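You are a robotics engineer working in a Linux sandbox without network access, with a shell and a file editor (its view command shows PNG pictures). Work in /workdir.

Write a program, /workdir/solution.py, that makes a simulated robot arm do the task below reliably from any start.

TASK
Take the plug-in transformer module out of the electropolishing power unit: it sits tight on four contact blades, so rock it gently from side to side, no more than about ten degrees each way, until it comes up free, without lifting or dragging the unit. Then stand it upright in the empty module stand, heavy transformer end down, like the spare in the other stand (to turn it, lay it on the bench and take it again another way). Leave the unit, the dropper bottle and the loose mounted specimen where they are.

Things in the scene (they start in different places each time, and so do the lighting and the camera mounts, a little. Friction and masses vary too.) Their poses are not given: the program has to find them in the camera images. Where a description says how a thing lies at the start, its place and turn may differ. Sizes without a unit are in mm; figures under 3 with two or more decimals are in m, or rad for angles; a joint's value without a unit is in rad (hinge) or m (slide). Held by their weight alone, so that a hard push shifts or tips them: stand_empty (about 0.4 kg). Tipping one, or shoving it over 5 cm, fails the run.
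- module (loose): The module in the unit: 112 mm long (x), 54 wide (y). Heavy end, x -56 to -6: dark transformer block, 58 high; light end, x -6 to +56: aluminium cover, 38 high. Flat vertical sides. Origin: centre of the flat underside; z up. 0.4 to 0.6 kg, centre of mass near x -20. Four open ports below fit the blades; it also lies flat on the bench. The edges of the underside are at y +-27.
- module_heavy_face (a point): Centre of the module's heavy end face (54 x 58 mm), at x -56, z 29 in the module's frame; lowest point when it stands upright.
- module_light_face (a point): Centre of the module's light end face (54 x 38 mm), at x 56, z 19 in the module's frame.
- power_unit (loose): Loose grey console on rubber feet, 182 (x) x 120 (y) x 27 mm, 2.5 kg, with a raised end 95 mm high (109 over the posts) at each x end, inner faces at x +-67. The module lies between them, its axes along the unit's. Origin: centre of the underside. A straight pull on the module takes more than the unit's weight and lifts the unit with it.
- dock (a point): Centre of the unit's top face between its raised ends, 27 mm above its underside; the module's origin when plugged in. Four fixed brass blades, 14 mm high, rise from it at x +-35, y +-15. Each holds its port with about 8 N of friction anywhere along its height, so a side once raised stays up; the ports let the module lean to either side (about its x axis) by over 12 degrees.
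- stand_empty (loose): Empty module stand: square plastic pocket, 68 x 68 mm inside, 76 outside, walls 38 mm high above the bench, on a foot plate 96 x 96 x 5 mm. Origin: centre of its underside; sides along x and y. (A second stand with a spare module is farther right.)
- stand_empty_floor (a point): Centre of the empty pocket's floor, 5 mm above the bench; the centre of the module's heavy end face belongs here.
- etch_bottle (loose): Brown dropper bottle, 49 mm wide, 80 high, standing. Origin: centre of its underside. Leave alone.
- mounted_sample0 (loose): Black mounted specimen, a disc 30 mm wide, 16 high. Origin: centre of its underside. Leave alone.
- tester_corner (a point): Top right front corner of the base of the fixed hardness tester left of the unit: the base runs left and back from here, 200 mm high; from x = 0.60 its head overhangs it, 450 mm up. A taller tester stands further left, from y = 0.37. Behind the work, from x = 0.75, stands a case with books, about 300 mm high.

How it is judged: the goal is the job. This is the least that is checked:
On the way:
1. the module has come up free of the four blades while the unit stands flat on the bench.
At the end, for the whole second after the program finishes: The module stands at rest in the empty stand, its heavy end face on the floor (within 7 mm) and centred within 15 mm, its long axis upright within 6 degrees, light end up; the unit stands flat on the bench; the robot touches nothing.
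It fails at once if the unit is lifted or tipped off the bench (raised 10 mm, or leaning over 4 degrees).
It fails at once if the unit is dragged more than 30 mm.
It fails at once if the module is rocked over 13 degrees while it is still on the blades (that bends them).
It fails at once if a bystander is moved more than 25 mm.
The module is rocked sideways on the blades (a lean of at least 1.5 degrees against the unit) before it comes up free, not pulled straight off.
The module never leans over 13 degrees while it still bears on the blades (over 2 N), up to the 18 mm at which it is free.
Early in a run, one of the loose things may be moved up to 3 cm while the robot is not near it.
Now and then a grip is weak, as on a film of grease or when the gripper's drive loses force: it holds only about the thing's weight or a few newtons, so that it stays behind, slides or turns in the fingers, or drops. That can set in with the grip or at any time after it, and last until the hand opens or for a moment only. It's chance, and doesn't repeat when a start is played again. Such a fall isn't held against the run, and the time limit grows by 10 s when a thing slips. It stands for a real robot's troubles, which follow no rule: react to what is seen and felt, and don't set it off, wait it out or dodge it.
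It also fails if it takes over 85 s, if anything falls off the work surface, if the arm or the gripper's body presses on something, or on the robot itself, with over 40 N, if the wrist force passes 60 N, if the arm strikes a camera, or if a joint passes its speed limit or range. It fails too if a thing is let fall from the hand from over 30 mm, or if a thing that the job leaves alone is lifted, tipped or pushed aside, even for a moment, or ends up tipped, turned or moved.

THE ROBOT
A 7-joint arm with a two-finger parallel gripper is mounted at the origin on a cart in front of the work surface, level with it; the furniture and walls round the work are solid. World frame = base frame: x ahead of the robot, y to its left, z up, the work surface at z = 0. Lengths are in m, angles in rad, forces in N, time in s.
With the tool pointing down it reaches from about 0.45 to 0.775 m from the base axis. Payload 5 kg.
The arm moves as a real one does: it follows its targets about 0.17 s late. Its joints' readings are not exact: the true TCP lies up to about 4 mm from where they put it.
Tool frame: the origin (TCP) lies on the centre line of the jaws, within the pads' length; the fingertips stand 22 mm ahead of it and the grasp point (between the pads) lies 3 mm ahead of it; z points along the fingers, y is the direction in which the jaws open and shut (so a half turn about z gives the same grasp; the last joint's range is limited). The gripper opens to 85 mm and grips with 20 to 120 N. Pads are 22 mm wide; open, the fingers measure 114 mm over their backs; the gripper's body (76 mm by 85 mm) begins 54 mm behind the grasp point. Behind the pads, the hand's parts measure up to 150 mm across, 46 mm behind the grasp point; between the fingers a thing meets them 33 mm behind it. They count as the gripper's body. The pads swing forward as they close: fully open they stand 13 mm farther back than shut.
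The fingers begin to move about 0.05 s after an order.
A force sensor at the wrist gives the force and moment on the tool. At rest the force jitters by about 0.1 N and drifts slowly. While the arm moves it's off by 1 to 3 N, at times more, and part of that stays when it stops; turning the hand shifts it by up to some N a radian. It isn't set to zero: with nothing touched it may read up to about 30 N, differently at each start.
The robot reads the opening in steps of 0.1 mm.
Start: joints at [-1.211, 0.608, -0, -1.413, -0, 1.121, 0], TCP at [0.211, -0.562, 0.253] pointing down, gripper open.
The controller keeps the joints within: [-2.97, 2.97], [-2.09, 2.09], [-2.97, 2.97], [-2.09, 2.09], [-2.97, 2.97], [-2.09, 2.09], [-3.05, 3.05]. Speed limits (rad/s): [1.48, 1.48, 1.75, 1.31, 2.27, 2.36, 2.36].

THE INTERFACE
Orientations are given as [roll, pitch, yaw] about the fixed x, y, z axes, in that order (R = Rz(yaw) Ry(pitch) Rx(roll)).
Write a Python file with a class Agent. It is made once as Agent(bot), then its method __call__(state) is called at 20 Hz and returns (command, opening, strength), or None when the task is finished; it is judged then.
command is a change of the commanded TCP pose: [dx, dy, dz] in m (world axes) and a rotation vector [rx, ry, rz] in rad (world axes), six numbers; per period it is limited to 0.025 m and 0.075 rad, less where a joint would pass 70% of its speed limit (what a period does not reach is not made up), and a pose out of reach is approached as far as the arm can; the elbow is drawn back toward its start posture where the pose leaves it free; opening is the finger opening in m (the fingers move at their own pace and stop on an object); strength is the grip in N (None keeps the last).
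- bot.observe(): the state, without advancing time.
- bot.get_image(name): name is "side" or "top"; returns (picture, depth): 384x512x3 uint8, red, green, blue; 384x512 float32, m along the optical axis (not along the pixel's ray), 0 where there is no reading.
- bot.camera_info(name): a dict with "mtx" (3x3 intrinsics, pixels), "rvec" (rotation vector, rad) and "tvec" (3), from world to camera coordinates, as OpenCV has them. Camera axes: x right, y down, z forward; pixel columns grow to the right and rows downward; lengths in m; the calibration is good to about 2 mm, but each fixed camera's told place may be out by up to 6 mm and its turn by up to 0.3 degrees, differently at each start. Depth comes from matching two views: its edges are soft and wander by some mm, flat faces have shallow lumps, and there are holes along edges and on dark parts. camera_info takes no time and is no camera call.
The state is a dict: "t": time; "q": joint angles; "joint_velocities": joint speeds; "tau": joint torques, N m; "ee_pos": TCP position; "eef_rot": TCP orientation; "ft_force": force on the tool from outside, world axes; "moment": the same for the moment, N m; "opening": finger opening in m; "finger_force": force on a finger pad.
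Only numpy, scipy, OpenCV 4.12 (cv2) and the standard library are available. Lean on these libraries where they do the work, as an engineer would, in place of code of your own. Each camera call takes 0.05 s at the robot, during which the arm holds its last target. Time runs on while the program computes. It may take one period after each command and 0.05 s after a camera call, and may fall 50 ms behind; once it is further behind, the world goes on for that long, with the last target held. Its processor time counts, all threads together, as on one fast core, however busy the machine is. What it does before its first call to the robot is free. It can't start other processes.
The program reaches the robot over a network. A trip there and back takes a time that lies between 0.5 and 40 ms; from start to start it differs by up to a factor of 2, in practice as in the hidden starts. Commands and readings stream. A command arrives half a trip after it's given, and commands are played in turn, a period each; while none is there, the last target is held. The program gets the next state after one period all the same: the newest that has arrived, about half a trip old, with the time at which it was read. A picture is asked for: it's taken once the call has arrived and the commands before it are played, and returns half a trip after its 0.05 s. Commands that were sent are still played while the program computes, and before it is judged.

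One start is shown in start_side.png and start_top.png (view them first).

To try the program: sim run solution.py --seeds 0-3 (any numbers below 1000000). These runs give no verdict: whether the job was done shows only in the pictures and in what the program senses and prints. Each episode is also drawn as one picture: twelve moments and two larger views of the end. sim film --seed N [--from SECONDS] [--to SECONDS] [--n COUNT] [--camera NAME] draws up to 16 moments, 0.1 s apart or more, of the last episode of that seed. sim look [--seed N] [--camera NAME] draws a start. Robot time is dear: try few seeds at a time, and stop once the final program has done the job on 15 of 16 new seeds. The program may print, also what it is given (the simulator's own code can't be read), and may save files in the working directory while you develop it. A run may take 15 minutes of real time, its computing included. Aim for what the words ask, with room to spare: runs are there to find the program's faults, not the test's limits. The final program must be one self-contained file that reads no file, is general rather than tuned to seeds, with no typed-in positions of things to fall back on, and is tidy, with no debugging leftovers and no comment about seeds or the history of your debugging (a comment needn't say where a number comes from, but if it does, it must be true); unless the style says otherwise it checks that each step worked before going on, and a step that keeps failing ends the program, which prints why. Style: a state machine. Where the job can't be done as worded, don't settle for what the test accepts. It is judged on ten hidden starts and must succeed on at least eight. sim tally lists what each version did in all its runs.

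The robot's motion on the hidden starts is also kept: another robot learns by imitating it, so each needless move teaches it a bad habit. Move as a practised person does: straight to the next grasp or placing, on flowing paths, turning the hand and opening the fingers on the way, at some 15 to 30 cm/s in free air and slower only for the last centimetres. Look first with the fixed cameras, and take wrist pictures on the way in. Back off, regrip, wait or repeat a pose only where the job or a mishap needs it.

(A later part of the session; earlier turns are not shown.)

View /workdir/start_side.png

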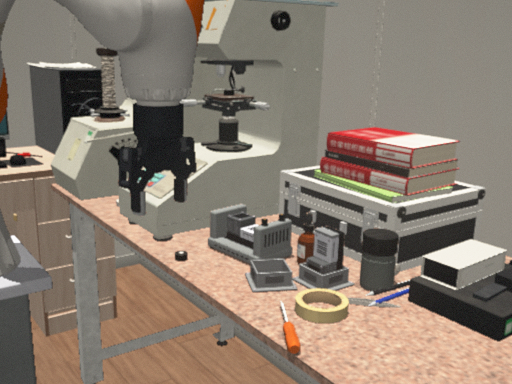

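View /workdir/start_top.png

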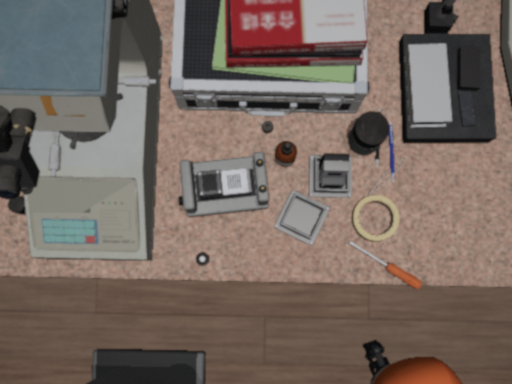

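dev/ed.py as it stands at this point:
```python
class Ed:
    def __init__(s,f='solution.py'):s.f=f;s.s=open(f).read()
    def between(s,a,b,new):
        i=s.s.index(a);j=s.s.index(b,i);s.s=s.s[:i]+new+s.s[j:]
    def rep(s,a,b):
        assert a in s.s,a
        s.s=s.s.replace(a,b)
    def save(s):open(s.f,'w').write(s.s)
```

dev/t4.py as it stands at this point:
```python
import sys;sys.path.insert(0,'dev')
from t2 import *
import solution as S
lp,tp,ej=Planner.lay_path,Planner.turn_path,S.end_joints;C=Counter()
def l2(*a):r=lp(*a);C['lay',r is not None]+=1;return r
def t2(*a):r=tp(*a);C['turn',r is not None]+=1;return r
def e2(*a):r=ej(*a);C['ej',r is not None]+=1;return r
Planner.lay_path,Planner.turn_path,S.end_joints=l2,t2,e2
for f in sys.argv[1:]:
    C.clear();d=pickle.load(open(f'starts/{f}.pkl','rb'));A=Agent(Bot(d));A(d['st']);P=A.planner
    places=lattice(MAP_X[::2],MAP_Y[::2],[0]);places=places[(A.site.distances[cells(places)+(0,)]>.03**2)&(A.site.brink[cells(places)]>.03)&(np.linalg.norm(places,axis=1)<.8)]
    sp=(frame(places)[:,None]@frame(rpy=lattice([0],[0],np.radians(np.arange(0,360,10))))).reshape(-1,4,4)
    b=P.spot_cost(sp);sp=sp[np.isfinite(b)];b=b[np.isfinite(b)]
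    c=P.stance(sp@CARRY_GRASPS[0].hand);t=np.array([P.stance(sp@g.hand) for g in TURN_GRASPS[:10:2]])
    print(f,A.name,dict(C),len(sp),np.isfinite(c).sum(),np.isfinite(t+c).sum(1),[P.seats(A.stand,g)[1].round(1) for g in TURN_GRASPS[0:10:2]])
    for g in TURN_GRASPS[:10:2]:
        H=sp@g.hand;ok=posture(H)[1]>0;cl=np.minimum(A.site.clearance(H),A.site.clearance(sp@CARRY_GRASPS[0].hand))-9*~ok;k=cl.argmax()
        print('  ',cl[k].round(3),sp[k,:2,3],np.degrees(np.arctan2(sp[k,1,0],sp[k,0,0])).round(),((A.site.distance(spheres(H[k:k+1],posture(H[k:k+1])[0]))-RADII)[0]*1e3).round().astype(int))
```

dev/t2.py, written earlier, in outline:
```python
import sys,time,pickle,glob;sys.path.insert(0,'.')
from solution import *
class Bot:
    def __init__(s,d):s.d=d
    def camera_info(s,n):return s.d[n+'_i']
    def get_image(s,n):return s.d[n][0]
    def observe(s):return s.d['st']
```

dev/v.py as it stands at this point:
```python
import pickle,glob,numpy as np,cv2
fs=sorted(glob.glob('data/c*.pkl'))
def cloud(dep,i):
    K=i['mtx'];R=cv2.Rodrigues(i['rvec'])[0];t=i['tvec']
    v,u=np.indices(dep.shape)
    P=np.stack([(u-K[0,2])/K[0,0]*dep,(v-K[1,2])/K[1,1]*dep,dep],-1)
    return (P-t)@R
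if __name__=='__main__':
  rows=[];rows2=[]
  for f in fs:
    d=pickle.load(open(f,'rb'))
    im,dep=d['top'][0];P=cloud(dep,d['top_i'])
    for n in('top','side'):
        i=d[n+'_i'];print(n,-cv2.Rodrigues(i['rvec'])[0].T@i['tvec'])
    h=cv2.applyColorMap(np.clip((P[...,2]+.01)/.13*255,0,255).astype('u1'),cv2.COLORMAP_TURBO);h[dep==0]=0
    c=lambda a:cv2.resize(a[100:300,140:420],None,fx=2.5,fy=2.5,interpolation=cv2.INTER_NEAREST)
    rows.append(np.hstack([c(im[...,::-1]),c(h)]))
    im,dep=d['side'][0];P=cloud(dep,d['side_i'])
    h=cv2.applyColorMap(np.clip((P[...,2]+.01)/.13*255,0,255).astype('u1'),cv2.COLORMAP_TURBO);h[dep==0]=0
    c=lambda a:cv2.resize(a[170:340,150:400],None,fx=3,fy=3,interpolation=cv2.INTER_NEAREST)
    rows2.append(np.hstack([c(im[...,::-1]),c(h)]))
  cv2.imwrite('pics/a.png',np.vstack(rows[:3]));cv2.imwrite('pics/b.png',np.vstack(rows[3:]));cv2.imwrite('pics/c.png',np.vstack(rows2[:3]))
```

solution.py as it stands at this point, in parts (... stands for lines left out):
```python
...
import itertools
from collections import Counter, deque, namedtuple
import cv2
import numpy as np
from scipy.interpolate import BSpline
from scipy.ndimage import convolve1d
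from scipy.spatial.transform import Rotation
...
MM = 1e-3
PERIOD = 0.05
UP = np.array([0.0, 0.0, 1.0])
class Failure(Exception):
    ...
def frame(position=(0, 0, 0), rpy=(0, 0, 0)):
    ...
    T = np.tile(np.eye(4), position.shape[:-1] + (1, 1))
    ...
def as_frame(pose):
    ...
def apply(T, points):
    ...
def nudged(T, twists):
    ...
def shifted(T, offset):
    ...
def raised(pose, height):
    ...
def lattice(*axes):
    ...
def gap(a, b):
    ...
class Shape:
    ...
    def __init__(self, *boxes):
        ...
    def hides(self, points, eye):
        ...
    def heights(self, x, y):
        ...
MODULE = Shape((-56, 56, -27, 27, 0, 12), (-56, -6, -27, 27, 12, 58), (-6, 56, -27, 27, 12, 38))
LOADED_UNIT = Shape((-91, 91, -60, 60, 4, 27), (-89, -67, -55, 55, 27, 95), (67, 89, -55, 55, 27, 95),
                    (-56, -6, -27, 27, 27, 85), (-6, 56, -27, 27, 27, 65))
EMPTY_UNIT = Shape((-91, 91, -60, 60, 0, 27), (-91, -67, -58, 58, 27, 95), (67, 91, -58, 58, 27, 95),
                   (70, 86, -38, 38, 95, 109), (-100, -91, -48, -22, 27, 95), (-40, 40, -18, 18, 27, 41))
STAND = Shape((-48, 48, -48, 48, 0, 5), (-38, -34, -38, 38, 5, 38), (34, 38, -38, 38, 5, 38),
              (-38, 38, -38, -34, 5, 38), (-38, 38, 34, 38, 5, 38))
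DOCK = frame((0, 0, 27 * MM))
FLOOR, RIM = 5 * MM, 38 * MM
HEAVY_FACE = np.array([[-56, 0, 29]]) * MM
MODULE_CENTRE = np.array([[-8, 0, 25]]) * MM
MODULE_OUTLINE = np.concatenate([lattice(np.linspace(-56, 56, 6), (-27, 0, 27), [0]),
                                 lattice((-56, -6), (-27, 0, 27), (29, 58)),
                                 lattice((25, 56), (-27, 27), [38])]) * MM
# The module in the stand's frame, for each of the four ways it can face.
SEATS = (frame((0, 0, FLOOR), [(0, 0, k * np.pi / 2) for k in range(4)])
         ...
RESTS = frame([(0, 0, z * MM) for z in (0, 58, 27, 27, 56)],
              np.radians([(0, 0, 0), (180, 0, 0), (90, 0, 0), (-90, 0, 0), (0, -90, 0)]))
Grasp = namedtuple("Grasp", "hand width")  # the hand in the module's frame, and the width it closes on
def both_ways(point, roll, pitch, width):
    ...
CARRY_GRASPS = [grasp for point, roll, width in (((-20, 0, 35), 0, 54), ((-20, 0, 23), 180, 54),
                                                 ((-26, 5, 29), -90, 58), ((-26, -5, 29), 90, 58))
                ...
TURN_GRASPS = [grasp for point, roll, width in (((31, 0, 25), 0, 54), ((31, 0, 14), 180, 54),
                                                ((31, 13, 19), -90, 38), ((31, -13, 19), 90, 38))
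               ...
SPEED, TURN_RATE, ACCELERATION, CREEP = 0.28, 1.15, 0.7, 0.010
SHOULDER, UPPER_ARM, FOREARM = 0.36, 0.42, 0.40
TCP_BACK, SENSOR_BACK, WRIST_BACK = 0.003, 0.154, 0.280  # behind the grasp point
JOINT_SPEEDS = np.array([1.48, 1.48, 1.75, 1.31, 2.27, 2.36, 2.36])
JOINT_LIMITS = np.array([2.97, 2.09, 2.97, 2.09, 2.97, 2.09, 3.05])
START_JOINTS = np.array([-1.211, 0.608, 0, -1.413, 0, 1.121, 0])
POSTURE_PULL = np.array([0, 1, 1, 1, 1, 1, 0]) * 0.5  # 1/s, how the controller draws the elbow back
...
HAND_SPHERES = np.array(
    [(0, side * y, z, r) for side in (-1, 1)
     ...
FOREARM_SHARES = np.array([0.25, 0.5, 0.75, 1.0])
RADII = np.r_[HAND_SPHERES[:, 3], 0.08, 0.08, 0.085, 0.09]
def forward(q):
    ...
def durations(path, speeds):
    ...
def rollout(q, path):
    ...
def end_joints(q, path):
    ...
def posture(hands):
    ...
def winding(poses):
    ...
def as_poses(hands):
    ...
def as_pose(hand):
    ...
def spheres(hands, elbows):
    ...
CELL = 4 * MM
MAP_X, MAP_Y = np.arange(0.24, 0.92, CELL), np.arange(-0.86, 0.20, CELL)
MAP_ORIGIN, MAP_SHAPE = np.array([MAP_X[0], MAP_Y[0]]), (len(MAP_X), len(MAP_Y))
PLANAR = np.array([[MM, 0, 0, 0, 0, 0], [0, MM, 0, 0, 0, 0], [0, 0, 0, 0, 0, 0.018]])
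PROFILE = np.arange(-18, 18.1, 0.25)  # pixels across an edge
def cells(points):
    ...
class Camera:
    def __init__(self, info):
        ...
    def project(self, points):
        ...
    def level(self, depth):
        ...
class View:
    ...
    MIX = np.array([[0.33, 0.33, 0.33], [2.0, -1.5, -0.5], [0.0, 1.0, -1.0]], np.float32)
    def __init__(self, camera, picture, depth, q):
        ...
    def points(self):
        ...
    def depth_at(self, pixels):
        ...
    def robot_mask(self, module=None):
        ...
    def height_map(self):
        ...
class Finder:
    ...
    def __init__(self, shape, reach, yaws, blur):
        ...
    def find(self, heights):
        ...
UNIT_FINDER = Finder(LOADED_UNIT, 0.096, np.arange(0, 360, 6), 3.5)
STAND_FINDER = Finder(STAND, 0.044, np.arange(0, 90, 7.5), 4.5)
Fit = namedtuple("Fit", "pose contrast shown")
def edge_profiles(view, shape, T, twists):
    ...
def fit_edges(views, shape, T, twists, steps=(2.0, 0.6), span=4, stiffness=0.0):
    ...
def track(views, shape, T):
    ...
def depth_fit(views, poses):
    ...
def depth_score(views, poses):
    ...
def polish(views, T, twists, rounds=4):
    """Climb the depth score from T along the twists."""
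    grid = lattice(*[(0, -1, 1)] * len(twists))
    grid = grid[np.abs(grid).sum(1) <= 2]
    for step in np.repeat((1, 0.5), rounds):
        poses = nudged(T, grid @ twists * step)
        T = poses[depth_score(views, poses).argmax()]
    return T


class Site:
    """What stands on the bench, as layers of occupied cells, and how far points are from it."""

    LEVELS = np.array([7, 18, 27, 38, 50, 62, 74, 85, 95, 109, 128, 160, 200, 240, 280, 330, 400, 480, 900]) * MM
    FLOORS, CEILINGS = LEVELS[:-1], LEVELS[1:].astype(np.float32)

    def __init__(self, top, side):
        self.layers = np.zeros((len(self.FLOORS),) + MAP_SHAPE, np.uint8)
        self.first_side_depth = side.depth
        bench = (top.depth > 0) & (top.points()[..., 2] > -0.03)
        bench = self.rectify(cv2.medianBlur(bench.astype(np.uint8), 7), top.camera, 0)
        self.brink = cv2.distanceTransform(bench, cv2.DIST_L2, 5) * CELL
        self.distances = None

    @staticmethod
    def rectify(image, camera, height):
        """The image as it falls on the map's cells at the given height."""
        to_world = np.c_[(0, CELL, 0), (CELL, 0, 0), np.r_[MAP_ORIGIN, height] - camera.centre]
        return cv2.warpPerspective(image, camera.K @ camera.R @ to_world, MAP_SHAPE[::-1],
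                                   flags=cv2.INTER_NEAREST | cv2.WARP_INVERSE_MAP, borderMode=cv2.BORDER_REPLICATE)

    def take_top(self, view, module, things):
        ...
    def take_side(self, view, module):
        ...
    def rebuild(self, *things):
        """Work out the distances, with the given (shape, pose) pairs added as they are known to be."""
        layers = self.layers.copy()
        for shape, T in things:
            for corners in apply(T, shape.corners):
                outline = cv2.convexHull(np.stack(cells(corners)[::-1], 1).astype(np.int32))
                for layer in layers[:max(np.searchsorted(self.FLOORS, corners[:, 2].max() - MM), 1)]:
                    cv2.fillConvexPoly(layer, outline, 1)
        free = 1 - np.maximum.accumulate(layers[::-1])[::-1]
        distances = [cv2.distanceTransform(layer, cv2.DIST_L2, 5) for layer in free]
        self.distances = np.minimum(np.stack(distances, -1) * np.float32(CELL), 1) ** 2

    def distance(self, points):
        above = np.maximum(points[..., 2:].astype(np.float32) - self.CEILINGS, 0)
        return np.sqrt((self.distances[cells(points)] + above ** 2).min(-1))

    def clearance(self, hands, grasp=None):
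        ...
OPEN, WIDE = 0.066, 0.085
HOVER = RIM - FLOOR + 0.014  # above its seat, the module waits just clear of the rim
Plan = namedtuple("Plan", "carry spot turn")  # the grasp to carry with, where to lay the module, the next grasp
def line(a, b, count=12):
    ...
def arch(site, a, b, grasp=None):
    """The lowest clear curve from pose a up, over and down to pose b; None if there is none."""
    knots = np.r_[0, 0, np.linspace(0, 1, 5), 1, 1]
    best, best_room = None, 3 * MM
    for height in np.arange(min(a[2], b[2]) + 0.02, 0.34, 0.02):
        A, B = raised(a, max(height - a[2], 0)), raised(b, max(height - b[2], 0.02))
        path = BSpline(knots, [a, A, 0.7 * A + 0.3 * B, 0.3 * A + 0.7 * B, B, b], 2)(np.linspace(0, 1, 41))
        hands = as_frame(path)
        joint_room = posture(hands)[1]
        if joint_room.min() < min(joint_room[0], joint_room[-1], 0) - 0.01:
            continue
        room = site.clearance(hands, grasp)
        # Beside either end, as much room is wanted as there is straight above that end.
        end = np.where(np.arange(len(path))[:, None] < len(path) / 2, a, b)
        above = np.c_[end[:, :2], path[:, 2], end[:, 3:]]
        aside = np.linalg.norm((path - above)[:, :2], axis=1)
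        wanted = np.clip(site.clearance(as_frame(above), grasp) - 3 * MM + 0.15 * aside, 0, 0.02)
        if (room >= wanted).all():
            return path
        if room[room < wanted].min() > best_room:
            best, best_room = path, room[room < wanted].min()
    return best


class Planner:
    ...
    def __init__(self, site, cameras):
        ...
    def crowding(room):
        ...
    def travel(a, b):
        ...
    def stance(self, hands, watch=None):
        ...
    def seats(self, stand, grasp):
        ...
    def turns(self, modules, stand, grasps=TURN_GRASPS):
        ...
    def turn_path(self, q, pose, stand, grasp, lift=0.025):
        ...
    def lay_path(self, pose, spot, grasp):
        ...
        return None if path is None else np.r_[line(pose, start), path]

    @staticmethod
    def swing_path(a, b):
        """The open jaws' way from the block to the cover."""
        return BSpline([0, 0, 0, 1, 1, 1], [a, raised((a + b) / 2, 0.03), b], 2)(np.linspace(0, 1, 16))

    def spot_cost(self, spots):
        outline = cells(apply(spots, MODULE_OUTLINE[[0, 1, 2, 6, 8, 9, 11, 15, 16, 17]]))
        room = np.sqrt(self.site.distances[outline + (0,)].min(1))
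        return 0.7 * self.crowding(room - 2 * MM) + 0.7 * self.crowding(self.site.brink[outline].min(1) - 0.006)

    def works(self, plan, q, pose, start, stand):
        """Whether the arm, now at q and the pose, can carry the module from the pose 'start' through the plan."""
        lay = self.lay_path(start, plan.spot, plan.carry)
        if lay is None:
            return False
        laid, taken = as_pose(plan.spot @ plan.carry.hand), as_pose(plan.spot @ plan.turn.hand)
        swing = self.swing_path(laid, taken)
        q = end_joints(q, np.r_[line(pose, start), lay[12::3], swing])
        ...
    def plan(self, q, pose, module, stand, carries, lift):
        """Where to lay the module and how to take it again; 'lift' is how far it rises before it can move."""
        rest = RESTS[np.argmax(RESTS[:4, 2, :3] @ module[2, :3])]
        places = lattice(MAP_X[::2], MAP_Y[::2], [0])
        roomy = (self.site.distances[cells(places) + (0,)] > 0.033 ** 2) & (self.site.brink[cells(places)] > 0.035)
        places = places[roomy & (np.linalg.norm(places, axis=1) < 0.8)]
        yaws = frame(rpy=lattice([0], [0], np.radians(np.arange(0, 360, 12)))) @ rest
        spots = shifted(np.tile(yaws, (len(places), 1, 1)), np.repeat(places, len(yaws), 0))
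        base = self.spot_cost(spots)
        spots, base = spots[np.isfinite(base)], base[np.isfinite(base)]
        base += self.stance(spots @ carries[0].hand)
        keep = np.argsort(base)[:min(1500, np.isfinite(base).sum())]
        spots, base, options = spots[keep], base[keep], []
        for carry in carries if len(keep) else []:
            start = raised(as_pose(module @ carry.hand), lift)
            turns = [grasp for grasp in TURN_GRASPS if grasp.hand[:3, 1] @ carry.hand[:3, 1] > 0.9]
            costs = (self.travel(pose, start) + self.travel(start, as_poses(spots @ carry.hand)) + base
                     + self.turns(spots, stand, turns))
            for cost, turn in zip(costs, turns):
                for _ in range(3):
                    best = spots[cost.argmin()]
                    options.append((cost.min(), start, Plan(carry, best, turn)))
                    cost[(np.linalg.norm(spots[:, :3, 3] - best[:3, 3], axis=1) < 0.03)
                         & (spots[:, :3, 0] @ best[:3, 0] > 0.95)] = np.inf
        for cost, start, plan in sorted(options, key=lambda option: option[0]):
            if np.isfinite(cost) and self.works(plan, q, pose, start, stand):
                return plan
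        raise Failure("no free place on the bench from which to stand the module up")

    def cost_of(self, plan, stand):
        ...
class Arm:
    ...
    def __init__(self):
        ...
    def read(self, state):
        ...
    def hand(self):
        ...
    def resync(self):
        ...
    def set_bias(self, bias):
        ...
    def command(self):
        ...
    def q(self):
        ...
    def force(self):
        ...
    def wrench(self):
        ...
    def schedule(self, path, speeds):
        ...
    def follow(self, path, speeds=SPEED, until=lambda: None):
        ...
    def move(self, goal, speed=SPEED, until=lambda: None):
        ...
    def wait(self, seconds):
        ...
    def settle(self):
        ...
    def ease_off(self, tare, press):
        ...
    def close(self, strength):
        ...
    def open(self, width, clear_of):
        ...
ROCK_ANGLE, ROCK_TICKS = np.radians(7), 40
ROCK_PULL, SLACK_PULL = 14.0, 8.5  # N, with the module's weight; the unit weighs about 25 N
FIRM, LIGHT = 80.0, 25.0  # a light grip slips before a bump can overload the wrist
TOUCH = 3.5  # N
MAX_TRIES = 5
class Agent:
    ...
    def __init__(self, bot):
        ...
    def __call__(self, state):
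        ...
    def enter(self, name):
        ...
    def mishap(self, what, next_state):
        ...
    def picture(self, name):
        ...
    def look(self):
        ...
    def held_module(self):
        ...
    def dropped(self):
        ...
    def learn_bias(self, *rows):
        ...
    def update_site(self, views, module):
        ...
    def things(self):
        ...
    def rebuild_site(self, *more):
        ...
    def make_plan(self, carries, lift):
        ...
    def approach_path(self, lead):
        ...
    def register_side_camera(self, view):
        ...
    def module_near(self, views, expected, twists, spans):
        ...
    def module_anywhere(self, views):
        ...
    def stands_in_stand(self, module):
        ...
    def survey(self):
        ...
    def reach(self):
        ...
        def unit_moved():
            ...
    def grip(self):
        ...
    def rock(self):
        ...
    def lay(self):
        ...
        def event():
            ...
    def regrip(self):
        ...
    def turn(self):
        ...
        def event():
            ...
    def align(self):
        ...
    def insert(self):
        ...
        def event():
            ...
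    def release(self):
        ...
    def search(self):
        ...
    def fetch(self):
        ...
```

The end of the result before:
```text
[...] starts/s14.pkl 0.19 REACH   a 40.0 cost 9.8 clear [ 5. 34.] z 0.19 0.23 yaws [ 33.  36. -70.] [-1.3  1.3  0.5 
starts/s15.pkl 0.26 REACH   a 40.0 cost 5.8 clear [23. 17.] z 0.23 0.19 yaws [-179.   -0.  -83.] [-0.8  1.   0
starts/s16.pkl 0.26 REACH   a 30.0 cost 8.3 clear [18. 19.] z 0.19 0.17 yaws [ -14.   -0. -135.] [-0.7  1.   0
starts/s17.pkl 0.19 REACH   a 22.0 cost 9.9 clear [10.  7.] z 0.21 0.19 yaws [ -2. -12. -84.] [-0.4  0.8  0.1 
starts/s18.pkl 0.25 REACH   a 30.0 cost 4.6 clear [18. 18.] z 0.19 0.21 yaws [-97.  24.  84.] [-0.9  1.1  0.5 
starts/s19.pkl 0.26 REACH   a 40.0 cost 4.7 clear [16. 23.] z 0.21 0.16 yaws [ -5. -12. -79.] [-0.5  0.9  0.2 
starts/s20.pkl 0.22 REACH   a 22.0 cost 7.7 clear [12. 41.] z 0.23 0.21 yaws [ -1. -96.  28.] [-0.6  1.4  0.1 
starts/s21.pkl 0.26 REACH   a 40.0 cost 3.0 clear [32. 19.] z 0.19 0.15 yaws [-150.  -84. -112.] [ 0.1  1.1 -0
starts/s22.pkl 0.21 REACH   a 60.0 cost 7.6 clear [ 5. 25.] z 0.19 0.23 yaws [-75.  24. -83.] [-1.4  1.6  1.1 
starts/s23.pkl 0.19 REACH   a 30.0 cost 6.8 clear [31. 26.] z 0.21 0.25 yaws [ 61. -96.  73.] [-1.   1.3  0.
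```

```bash
cd /workdir; python3 - <<'E'
import sys;sys.path.insert(0,'dev')
from ed import Ed
e=Ed()
e.rep("128, 160, 200, 240, 280, 330, 400, 480, 900]) * MM","128, 145, 165, 185, 205, 240, 280, 320, 360,\n                       400, 435, 480, 900]) * MM")
e.rep("FLOORS, CEILINGS = LEVELS[:-1], LEVELS[1:].astype(np.float32)","FLOORS, CEILINGS = LEVELS[:-1], LEVELS[1:]")
e.rep('''        self.distances = None

''','''        self.distances = None
        # Room under overhangs, which only the side camera can see to be free.
        reach = cv2.erode(np.where(side.depth > 0, side.depth, 9), np.ones((3, 3)))
        reach[reach > 8] = 0
        depths = side.camera.project(lattice(MAP_X, MAP_Y, [0]))[1].reshape(MAP_SHAPE)
        seen = np.array([self.rectify(reach, side.camera, z) > depths + side.camera.R[2, 2] * z + 0.02 for z in self.LEVELS])
        self.unproven = ~(seen[:-1] & seen[1:] & (self.FLOORS > 0.18)[:, None, None])

''')
e.rep("layers = self.layers.copy()","layers = self.layers * self.unproven")
e.rep('''        free = 1 - np.maximum.accumulate(layers[::-1])[::-1]
        distances = [cv2.distanceTransform(layer, cv2.DIST_L2, 5) for layer in free]''','''        distances = [cv2.distanceTransform(1 - layer, cv2.DIST_L2, 5) for layer in layers]''')
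e.rep('''        above = np.maximum(points[..., 2:].astype(np.float32) - self.CEILINGS, 0)
        return np.sqrt((self.distances[cells(points)] + above ** 2).min(-1))''','''        rise = self.RISES[np.rint(points[..., 2] / MM).astype(int).clip(0, len(self.RISES) - 1)]
        return np.sqrt((self.distances[cells(points)] + rise).min(-1))''')
e.rep("    FLOORS, CEILINGS = LEVELS[:-1], LEVELS[1:]\n","""    FLOORS, CEILINGS = LEVELS[:-1], LEVELS[1:]
    HEIGHTS = np.arange(900)[:, None] * MM
    RISES = np.float32(HEIGHTS - HEIGHTS.clip(np.r_[0, FLOORS[1:]], CEILINGS)) ** 2  # from each height to each layer
""")
e.save()
E
OMP_NUM_THREADS=1 python3 dev/t4.py s05 s12 ;OMP_NUM_THREADS=1 python3 dev/t2.py | grep -v Stopp | cut -c1-110
cat > dev/t5.py <<'E'
import sys;sys.path.insert(0,'dev')
from t2 import *
A=Agent(Bot(pickle.load(open('starts/s05.pkl','rb'))));A(A.bot.d['st'])
o=[cv2.putText(np.ascontiguousarray(((A.site.distances[...,k]<=0)*150+A.site.layers[k]*80).astype('u1')[::-1,::-1]),'%d'%(Site.FLOORS[k]*1e3),(200,160),0,.6,255) for k in range(24-1)]+[np.zeros(MAP_SHAPE,'u1')]
cv2.imwrite('pics/b.png',np.vstack([np.hstack(o[i:i+6]) for i in range(0,24,6)]))
E
python3 dev/t5.py
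```

View /workdir/pics/b.png

```text
Stopped in SURVEY: no free place on the bench from which to stand the module up.
s05 SURVEY {('lay', True): 14, ('ej', True): 14, ('lay', False): 8} 5920 2859 [67 32 23 14  4] [array([0.5, inf, inf, inf]), array([0.1, 2.6, inf, inf]), array([0.1, 1.1, inf, inf]), array([0.2, 1.3, inf, inf]), array([0.4, 1.2, 3.4, inf])]
   0.01 [ 0.672 -0.212] -70.0 [ 30  29  21  13  10  11  39  34  33  23  10  10  11  36  39  36  30  29  30  27  15  19  14 108 109 115 137]
   0.01 [ 0.584 -0.196] -170.0 [ 36  36  35  29  27  25  33  10  17  15  13  18  31  35  48  31  25  43  37  55  62  72  93 170 166 169 179]
   0.009 [ 0.568 -0.196] -160.0 [ 20  15  13   9  22  40  17  10  17  15  17  29  41  38  43  39  11  31  23  44  70  94 113 187 220 212 216]
   0.009 [ 0.616 -0.196] 180.0 [ 28  28  20  12  14  14  37  11   9  12  10  22  34  32  39  35  19  35  18  29  34  35  50 130 175 165 165]
   0.006 [ 0.624 -0.196] 180.0 [ 28  29  21  12  14  15  38  13   9   8   9  19  34  32  40  37  18  33   6  11  25  30  43 106 188 168 165]
Stopped in SURVEY: no free place on the bench from which to stand the module up.
s12 SURVEY {('lay', True): 4, ('ej', True): 4, ('lay', False): 4} 2820 516 [3 2 1 0 0] [array([0.5, inf, 1.4, 1.1]), array([0.2, inf, 0. , 0.8]), array([0. , inf, 0. , 0.2]), array([0. , inf, 0.1, 0.3]), array([0.1, inf, 0.2, 0.4])]
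   0.004 [ 0.592 -0.188] 180.0 [ 28  28  19  11  12   8  37   4   6  12  21  16  10  27  34  34  38  12  17  30  33  41  66 136 126 138 159]
   0.004 [ 0.6   -0.188] 180.0 [ 28  26  17  11  12   8  37   4   6  11  19  20   8  27  35  34  38  12  13  23  33  39  64 150 138 147 163]
   0.004 [ 0.64  -0.188] -170.0 [ 36  35  28  19  21  24  45   4   6   7  15  24  35  22  46  44  51  24  12   6  15  29  57 140 168 161 171]
   0.004 [ 0.656 -0.188] 180.0 [ 28  28  19  11   9   6  35   8   9   8  10  26  37  25  36  50  36  23  26  16  11  24  32 109 158 145 148]
   0.001 [ 0.648 -0.188] 180.0 [ 28  28  17   8   9   8  33   8   6   4   5  17  24  20  34  42  37  15  15   9   1  18  30  96 174 156 154]
starts/s00.pkl 0.21 REACH   a 22.0 cost 7.6 clear [14. 36.] z 0.17 0.21 yaws [  23.   24. -168.] [-1.   0.9  0
starts/s01.pkl 0.22 REACH   a 22.0 cost 3.0 clear [28. 41.] z 0.15 0.16 yaws [-71. -96.  -7.] [-0.9  1.   0.1 
starts/s02.pkl 0.24 REACH   a 22.0 cost 6.7 clear [10. 20.] z 0.15 0.19 yaws [12. 84. 79.] [-0.7  1.4  0.4 -0.
starts/s03.pkl 0.23 REACH   a 50.0 cost 3.7 clear [38. 33.] z 0.17 0.21 yaws [ -47.   12. -109.] [-1.8  1.3  0
starts/s04.pkl 0.19 REACH   a 30.0 cost 6.2 clear [37. 24.] z 0.23 0.15 yaws [-125.  -84.   73.] [-1.   1.4  0
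starts/s05.pkl 0.48 SURVEY
starts/s06.pkl 0.19 REACH   a 30.0 cost 5.1 clear [29. 29.] z 0.17 0.16 yaws [ 20. -84. -99.] [-0.9  1.1  0.1 
starts/s07.pkl 0.24 REACH   a 40.0 cost 4.7 clear [30. 24.] z 0.17 0.15 yaws [-13.  72. 108.] [-0.3  1.1 -0.3 
starts/s08.pkl 0.19 REACH   a 22.0 cost 8.6 clear [12. 41.] z 0.17 0.21 yaws [ 44. -48.  -2.] [-0.5  1.1  0.  
starts/s09.pkl 0.24 REACH   a 30.0 cost 5.2 clear [20. 28.] z 0.17 0.21 yaws [-45. -12. 107.] [-0.4  0.9  0.1 
starts/s10.pkl 0.19 REACH   a 22.0 cost 8.1 clear [18. 23.] z 0.19 0.17 yaws [  13. -132.  -69.] [-0.8  1.1  0
starts/s11.pkl 0.25 REACH   a 22.0 cost 7.1 clear [16. 19.] z 0.21 0.15 yaws [-116.  -24.   69.] [-0.4  1.3  0
starts/s12.pkl 0.25 SURVEY
starts/s13.pkl 0.21 REACH   a 30.0 cost 8.2 clear [15. 27.] z 0.19 0.15 yaws [ -65.  -84. -118.] [-0.1  1.  -0
starts/s14.pkl 0.21 REACH   a 40.0 cost 9.8 clear [ 6. 34.] z 0.19 0.23 yaws [ 33.  36. -70.] [-1.3  1.3  0.5 
starts/s15.pkl 0.24 REACH   a 50.0 cost 4.1 clear [23. 30.] z 0.17 0.17 yaws [-179.   -0.  -83.] [-0.8  1.   0
starts/s16.pkl 0.21 REACH   a 30.0 cost 6.3 clear [13. 19.] z 0.19 0.16 yaws [ -14.  -36. -135.] [-0.2  1.  -0
starts/s17.pkl 0.23 REACH   a 30.0 cost 8.5 clear [ 8. 12.] z 0.31 0.19 yaws [ -2.  -0. -84.] [-0.7  0.9  0.3 
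starts/s18.pkl 0.24 REACH   a 30.0 cost 4.3 clear [23. 18.] z 0.21 0.21 yaws [-97.  36.  84.] [-0.9  1.2  0.6 
starts/s19.pkl 0.23 REACH   a 40.0 cost 3.9 clear [17. 23.] z 0.21 0.16 yaws [ -5.  -0. -79.] [-0.8  1.   0.4 
starts/s20.pkl 0.21 REACH   a 22.0 cost 7.6 clear [12. 41.] z 0.23 0.21 yaws [ -1. -96.  28.] [-0.6  1.4  0.1 
starts/s21.pkl 0.23 REACH   a 40.0 cost 3.1 clear [32. 19.] z 0.19 0.15 yaws [-150.  -84. -112.] [ 0.1  1.1 -0
starts/s22.pkl 0.22 REACH   a 60.0 cost 6.9 clear [ 5. 24.] z 0.19 0.23 yaws [-75.  24. -83.] [-1.4  1.6  1.1 
starts/s23.pkl 0.19 REACH   a 30.0 cost 6.8 clear [31. 26.] z 0.21 0.25 yaws [ 61. -96.  73.] [-1.   1.3  0.  
Stopped in SURVEY: no free place on the bench from which to stand the module up.
Traceback (most recent call last):
  File "/workdir/dev/t5.py", line 4, in <module>
    o=[cv2.putText(np.ascontiguousarray(((A.site.distances[...,k]<=0)*150+A.site.layers[k]*80).astype('u1')[::-1,::-1]),'%d'%(Site.FLOORS[k]*1e3),(200,160),0,.6,255) for k in range(24-1)]+[np.zeros(MAP_SHAPE,'u1')]
                                          ~~~~~~~~~~~~~~~~^^^^^^^
IndexError: index 22 is out of bounds for axis 2 with size 22
```

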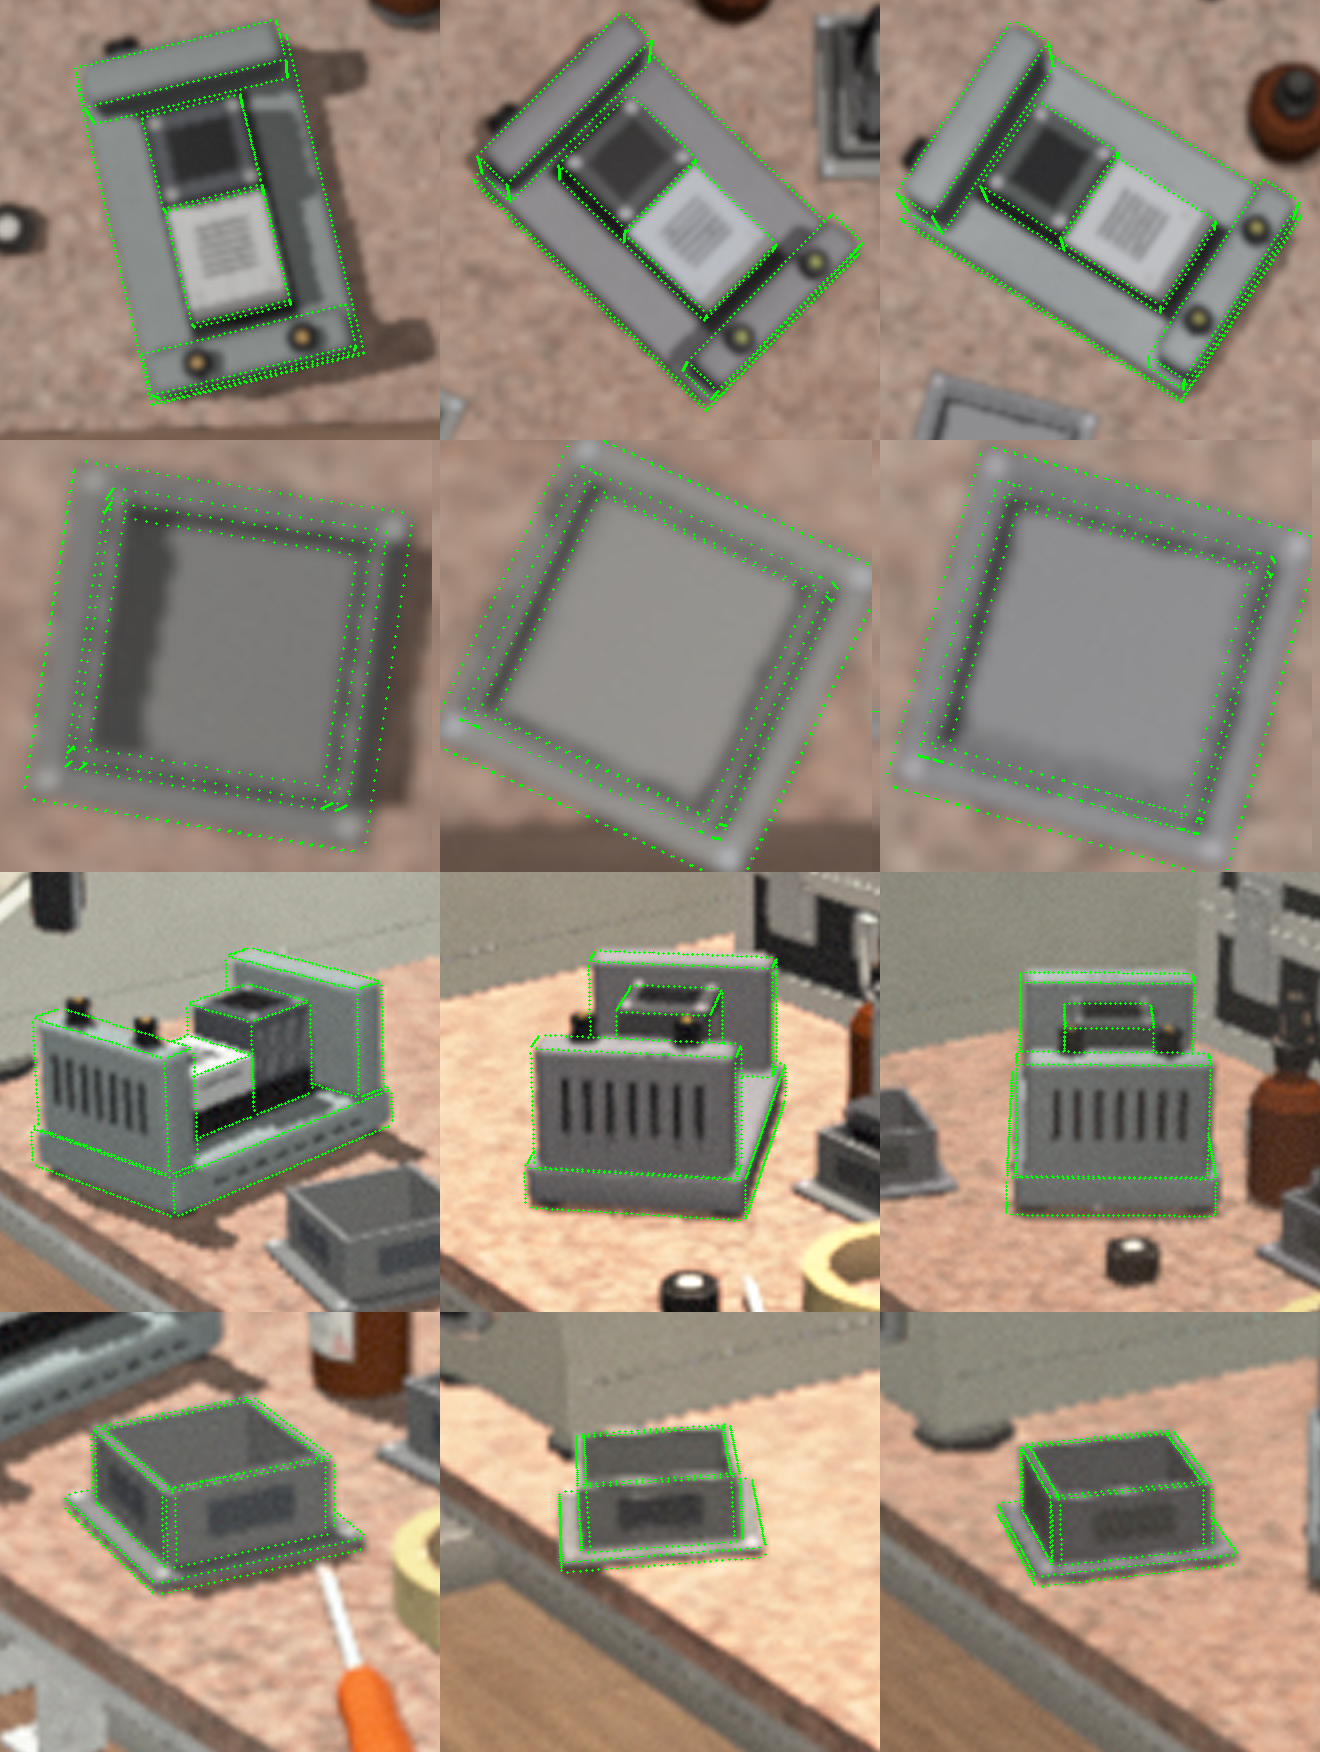

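```bash
cd /workdir; python3 - <<'E'
import sys;sys.path.insert(0,'dev')
from ed import Ed
e=Ed()
e.rep('''        layers = self.layers * self.unproven
''','''        layers = self.layers * self.unproven
        # The tester, the tallest thing, counts as being its base's full height right up to its sloping front.
        labels = cv2.connectedComponents(cv2.morphologyEx(layers[self.FLOORS > 0.08][0], cv2.MORPH_OPEN, np.ones((3, 3))))[1]
        tester = labels == np.bincount(labels[layers[-1] > 0], minlength=2)[1:].argmax() + 1
        layers[:np.searchsorted(self.FLOORS, TESTER_BASE)] |= tester
''')
e.rep("FLOOR, RIM = 5 * MM, 38 * MM","FLOOR, RIM, TESTER_BASE = 5 * MM, 38 * MM, 200 * MM")
e.between("    def spot_cost","    def works",'''    def spot_cost(self, spots):
        """The module wants room round it, and the bench under it: under its heavy end above all."""
        outline = cells(apply(spots, lattice((-56, -20, 18, 56), (-27, 0, 27), [19]) * MM))
        room, brink = np.sqrt(self.site.distances[outline + (0,)].min(1)), self.site.brink[outline]
        return (0.7 * self.crowding(room - 2 * MM) + 0.7 * self.crowding(brink[:, :9].min(1))
                + np.clip(1 - brink.min(1) / 0.03, 0, 1))

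''')
e.rep("(self.site.brink[cells(places)] > 0.035)","(self.site.brink[cells(places)] > 0.028)")
e.rep("0.15 * aside, 0, 0.02)","0.15 * aside, 2 * MM, 0.02)")
e.save()
E
sed -i 's/range(24-1)\]+\[np.zeros(MAP_SHAPE,.u1.)\]/range(22)]+[np.zeros(MAP_SHAPE,"u1")]*2/' dev/t5.py
cat >> dev/t5.py <<'E'
w=Planner.works
def w2(s,plan,q,pose,start,stand):
    laid, taken = as_pose(plan.spot @ plan.carry.hand), as_pose(plan.spot @ plan.turn.hand);H=as_frame(s.swing_path(laid, taken))
    D=s.site.distance(spheres(H,posture(H)[0]))-RADII;r=w(s,plan,q,pose,start,stand)
    print(laid[[0,1,5]],taken[4].round(2),(D.min(1)*1e3).round()[::2],D.argmin(1)[::2],s.lay_path(start,plan.spot,plan.carry) is not None,r);return r
Planner.works=w2
for n in('s05','s12'):
    A=Agent(Bot(pickle.load(open(f'starts/{n}.pkl','rb'))));A(A.bot.d['st']);print(n,A.plan_cost)
E
python3 dev/t5.py
```

View /workdir/pics/b.png

```text
Stopped in SURVEY: no free place on the bench from which to stand the module up.
[ 0.62  -0.196 -0.   ] -0.52 [12.  6.  1. -1. -0.  1.  7.  9.] [12  4  4  3  3  3  3  0] True False
[ 0.62  -0.196 -0.   ] -0.38 [12.  9.  4. -1. -0. -0.  4.  8.] [12  3  4  3  3  3  3 12] True False
[ 0.636 -0.196 -0.   ] -0.7 [12. 12. 10.  3. -1. -3. -0.  7.] [12 12  4  4  4  4  3  3] True False
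[ 0.604 -0.192  0.209] -0.7 [12.  4. -0. -4. -4. -0.  4.  6.] [11  3  3  3  3  3  3  0] True False
[ 0.636 -0.196 -0.   ] -0.87 [12. 12.  7.  1. -3. -1.  1.  9.] [12 12  4  4  4  3  3  3] True False
[ 0.586 -0.188  0.419] -0.52 [11.  7.  3. -0. -2. -2.  1.  4.] [10  4  3  3  3  4  3  3] True False
[ 0.572 -0.192 -0.209] 0.38 [10.  4. -1. -4. -4.  1.  4.  9.] [4 3 3 3 3 3 3 3] True False
[ 0.666 -0.193 -1.257] 0.38 [11. 21. 16. 14. 12.  9.  9.  9.] [23 23 11 12 12 12 11  4] False False
[ 0.692 -0.208 -0.209] -0.38 [12. 15. 16. 17. 19. 16. 12. 10.] [23 23 23 12 11 12 12  5] False False
[ 0.644 -0.196 -0.   ] -1.05 [12. 12. 10.  1. -3. -1. -0.  7.] [12 12  4  4  4  4  3  3] False False
[ 0.586 -0.188 -2.723] 0.7 [11.  6.  1. -1. -4. -2.  1.  5.] [ 3 11 11 10 10 10 10 10] True False
[ 0.586 -0.188 -2.723] 0.52 [11.  7.  3. -0. -2. -2.  1.  4.] [ 3 11 10 10 10 11 10 10] True False
[ 0.666 -0.193  1.885] -0.38 [11. 21. 16. 14. 12.  9.  9.  9.] [23 23  4  5  5  5  4 11] False False
[ 0.596 -0.192 -2.932] 0.38 [ 8.  1. -0. -5. -2.  4.  4.  9.] [11 10 10 10 10 10 10 10] True False
[ 0.62  -0.196 -3.142] 0.52 [12.  6.  1. -1. -0.  1.  7.  9.] [ 5 11 11 10 10 10 10  7] True False
[ 0.612 -0.192 -2.932] 0.87 [12.  6.  1. -4. -5. -2. -2.  4.] [ 4 11 11 10 10 10 10  7] True False
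[ 0.636 -0.196 -3.142] 0.7 [12. 12. 10.  3. -1. -3. -0.  7.] [ 5  5 11 11 11 11 10 10] True False
[ 0.644 -0.196 -3.142] 0.87 [12. 12. 12.  5. -2. -3. -1.  4.] [ 5  5  5 11 11 11 10 10] False False
[ 0.644 -0.196 -3.142] 1.05 [12. 12. 10.  1. -3. -1. -0.  7.] [ 5  5 11 11 11 11 10 10] False False
Stopped in SURVEY: no free place on the bench from which to stand the module up.
s05 None
[ 0.452 -0.396 -0.   ] -0.52 [ 5. 12. 16. 21. 25. 26. 28. 31.] [ 0 17  0  0  0  0  0  0] True True
s12 7.15353516671577
```

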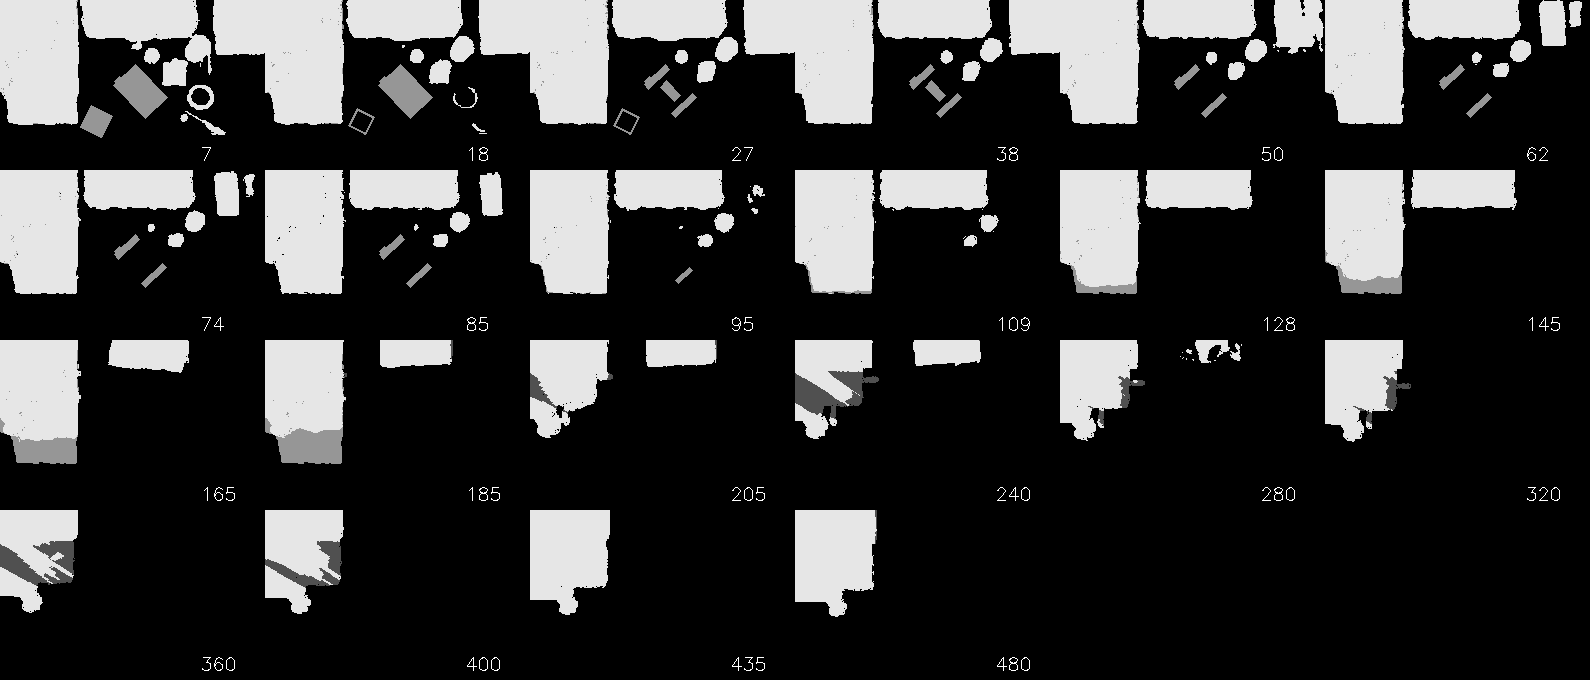

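```bash
cd /workdir; python3 - <<'E'
import sys;sys.path.insert(0,'dev')
from ed import Ed
e=Ed()
e.rep("layers = self.layers * self.unproven","layers = self.layers * (self.unproven | (self.layers[-1] == 0))")
e.rep("""        base += self.stance(spots @ carries[0].hand)
""","""        hands = spots @ carries[0].hand
        midway = shifted(spots @ frame((0.025, 0, 0)) @ carries[0].hand, UP * 0.005)
        base += np.max([self.stance(h) for h in (hands, midway, shifted(hands, UP * 0.06), shifted(hands, UP * 0.12))], 0)
""")
e.rep("for _ in range(3):\n                    best","for _ in range(4):\n                    best")
e.save()
E
python3 dev/t5.py;OMP_NUM_THREADS=1 python3 dev/t2.py | grep -v Stopp | cut -c1-110
```

```text
[ 0.444 -0.468 -0.   ] -0.7 [ 9. 15. 18. 22. 25. 26. 28. 29.] [0 0 0 0 0 0 0 0] True True
s05 7.607185907255903
[ 0.452 -0.396 -0.   ] -0.52 [ 5. 12. 16. 21. 25. 26. 28. 31.] [ 0 17  0  0  0  0  0  0] True True
s12 7.15353516671577
starts/s00.pkl 0.26 REACH   a 60.0 cost 5.2 clear [26. 29.] z 0.19 0.23 yaws [23. 36. 12.] [-1.8  1.5  0.9 -1.
starts/s01.pkl 0.29 REACH   a 22.0 cost 2.7 clear [28. 41.] z 0.15 0.16 yaws [-71. -96.  -7.] [-0.9  1.   0.1 
starts/s02.pkl 0.27 REACH   a 22.0 cost 7.2 clear [10. 18.] z 0.15 0.19 yaws [12. 84. 79.] [-0.7  1.4  0.4 -0.
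starts/s03.pkl 0.29 REACH   a 50.0 cost 3.0 clear [47. 22.] z 0.17 0.19 yaws [-47.  12. -19.] [-1.8  1.3  0.9 
starts/s04.pkl 0.27 REACH   a 40.0 cost 4.8 clear [59. 36.] z 0.23 0.15 yaws [  55.   -0. -107.] [-1.7  1.1  0
starts/s05.pkl 0.29 REACH   a 40.0 cost 7.6 clear [31. 40.] z 0.23 0.21 yaws [  43.   -0. -117.] [-1.7  1.1  0
starts/s06.pkl 0.27 REACH   a 40.0 cost 3.5 clear [35. 40.] z 0.17 0.16 yaws [  20. -156.  -99.] [-1.4  1.   0
starts/s07.pkl 0.34 REACH   a 40.0 cost 4.7 clear [30. 24.] z 0.17 0.15 yaws [-13.  72. 108.] [-0.3  1.1 -0.3 
starts/s08.pkl 0.22 REACH   a 40.0 cost 6.8 clear [41. 31.] z 0.21 0.16 yaws [-136.   -0.   88.] [-1.7  1.1  0
starts/s09.pkl 0.29 REACH   a 30.0 cost 8.4 clear [ 7. 28.] z 0.17 0.21 yaws [-45. -24. 107.] [-0.3  1.  -0.1 
starts/s10.pkl 0.21 REACH   a 50.0 cost 8.1 clear [23. 40.] z 0.17 0.21 yaws [  13. -156. -159.] [-1.6  1.1  0
starts/s11.pkl 0.29 REACH   a 22.0 cost 7.8 clear [15. 19.] z 0.21 0.23 yaws [-116.  -24.   69.] [-0.4  1.3  0
starts/s12.pkl 0.21 REACH   a 30.0 cost 7.2 clear [31. 37.] z 0.27 0.16 yaws [-6. -0. 45.] [-1.4  1.   0.6 -1.
starts/s13.pkl 0.25 REACH   a 30.0 cost 6.4 clear [70. 27.] z 0.17 0.16 yaws [ -65.   -0. -118.] [-1.5  1.   0
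starts/s14.pkl 0.23 REACH   a 40.0 cost 7.6 clear [31. 34.] z 0.21 0.23 yaws [ 33.  -0. -70.] [-1.6  1.2  0.7 
starts/s15.pkl 0.32 REACH   a 40.0 cost 5.6 clear [22. 17.] z 0.23 0.19 yaws [-179.   -0.  -83.] [-0.8  1.   0
starts/s16.pkl 0.25 REACH   a 30.0 cost 6.7 clear [14. 19.] z 0.19 0.17 yaws [ -14.  -24. -135.] [-0.3  1.  -0
starts/s17.pkl 0.24 REACH   a 50.0 cost 7.9 clear [65. 30.] z 0.31 0.27 yaws [ -2.  12. -84.] [-1.9  1.3  0.9 
starts/s18.pkl 0.31 REACH   a 30.0 cost 4.6 clear [18. 18.] z 0.19 0.21 yaws [-97.  24.  84.] [-0.9  1.1  0.5 
starts/s19.pkl 0.34 REACH   a 30.0 cost 5.3 clear [22. 13.] z 0.21 0.16 yaws [ -5.  -0. -79.] [-0.7  0.9  0.3 
starts/s20.pkl 0.26 REACH   a 22.0 cost 7.6 clear [12. 41.] z 0.23 0.21 yaws [ -1. -96.  28.] [-0.6  1.4  0.1 
starts/s21.pkl 0.34 REACH   a 40.0 cost 3.0 clear [33. 19.] z 0.19 0.15 yaws [-150.  -96. -112.] [ 0.1  1.1 -0
starts/s22.pkl 0.29 REACH   a 60.0 cost 7.9 clear [ 5. 24.] z 0.19 0.23 yaws [-75.  24. -83.] [-1.4  1.6  1.1 
starts/s23.pkl 0.24 REACH   a 40.0 cost 5.1 clear [67. 31.] z 0.17 0.21 yaws [-119.   -0. -107.] [-1.7  1.2  0
```

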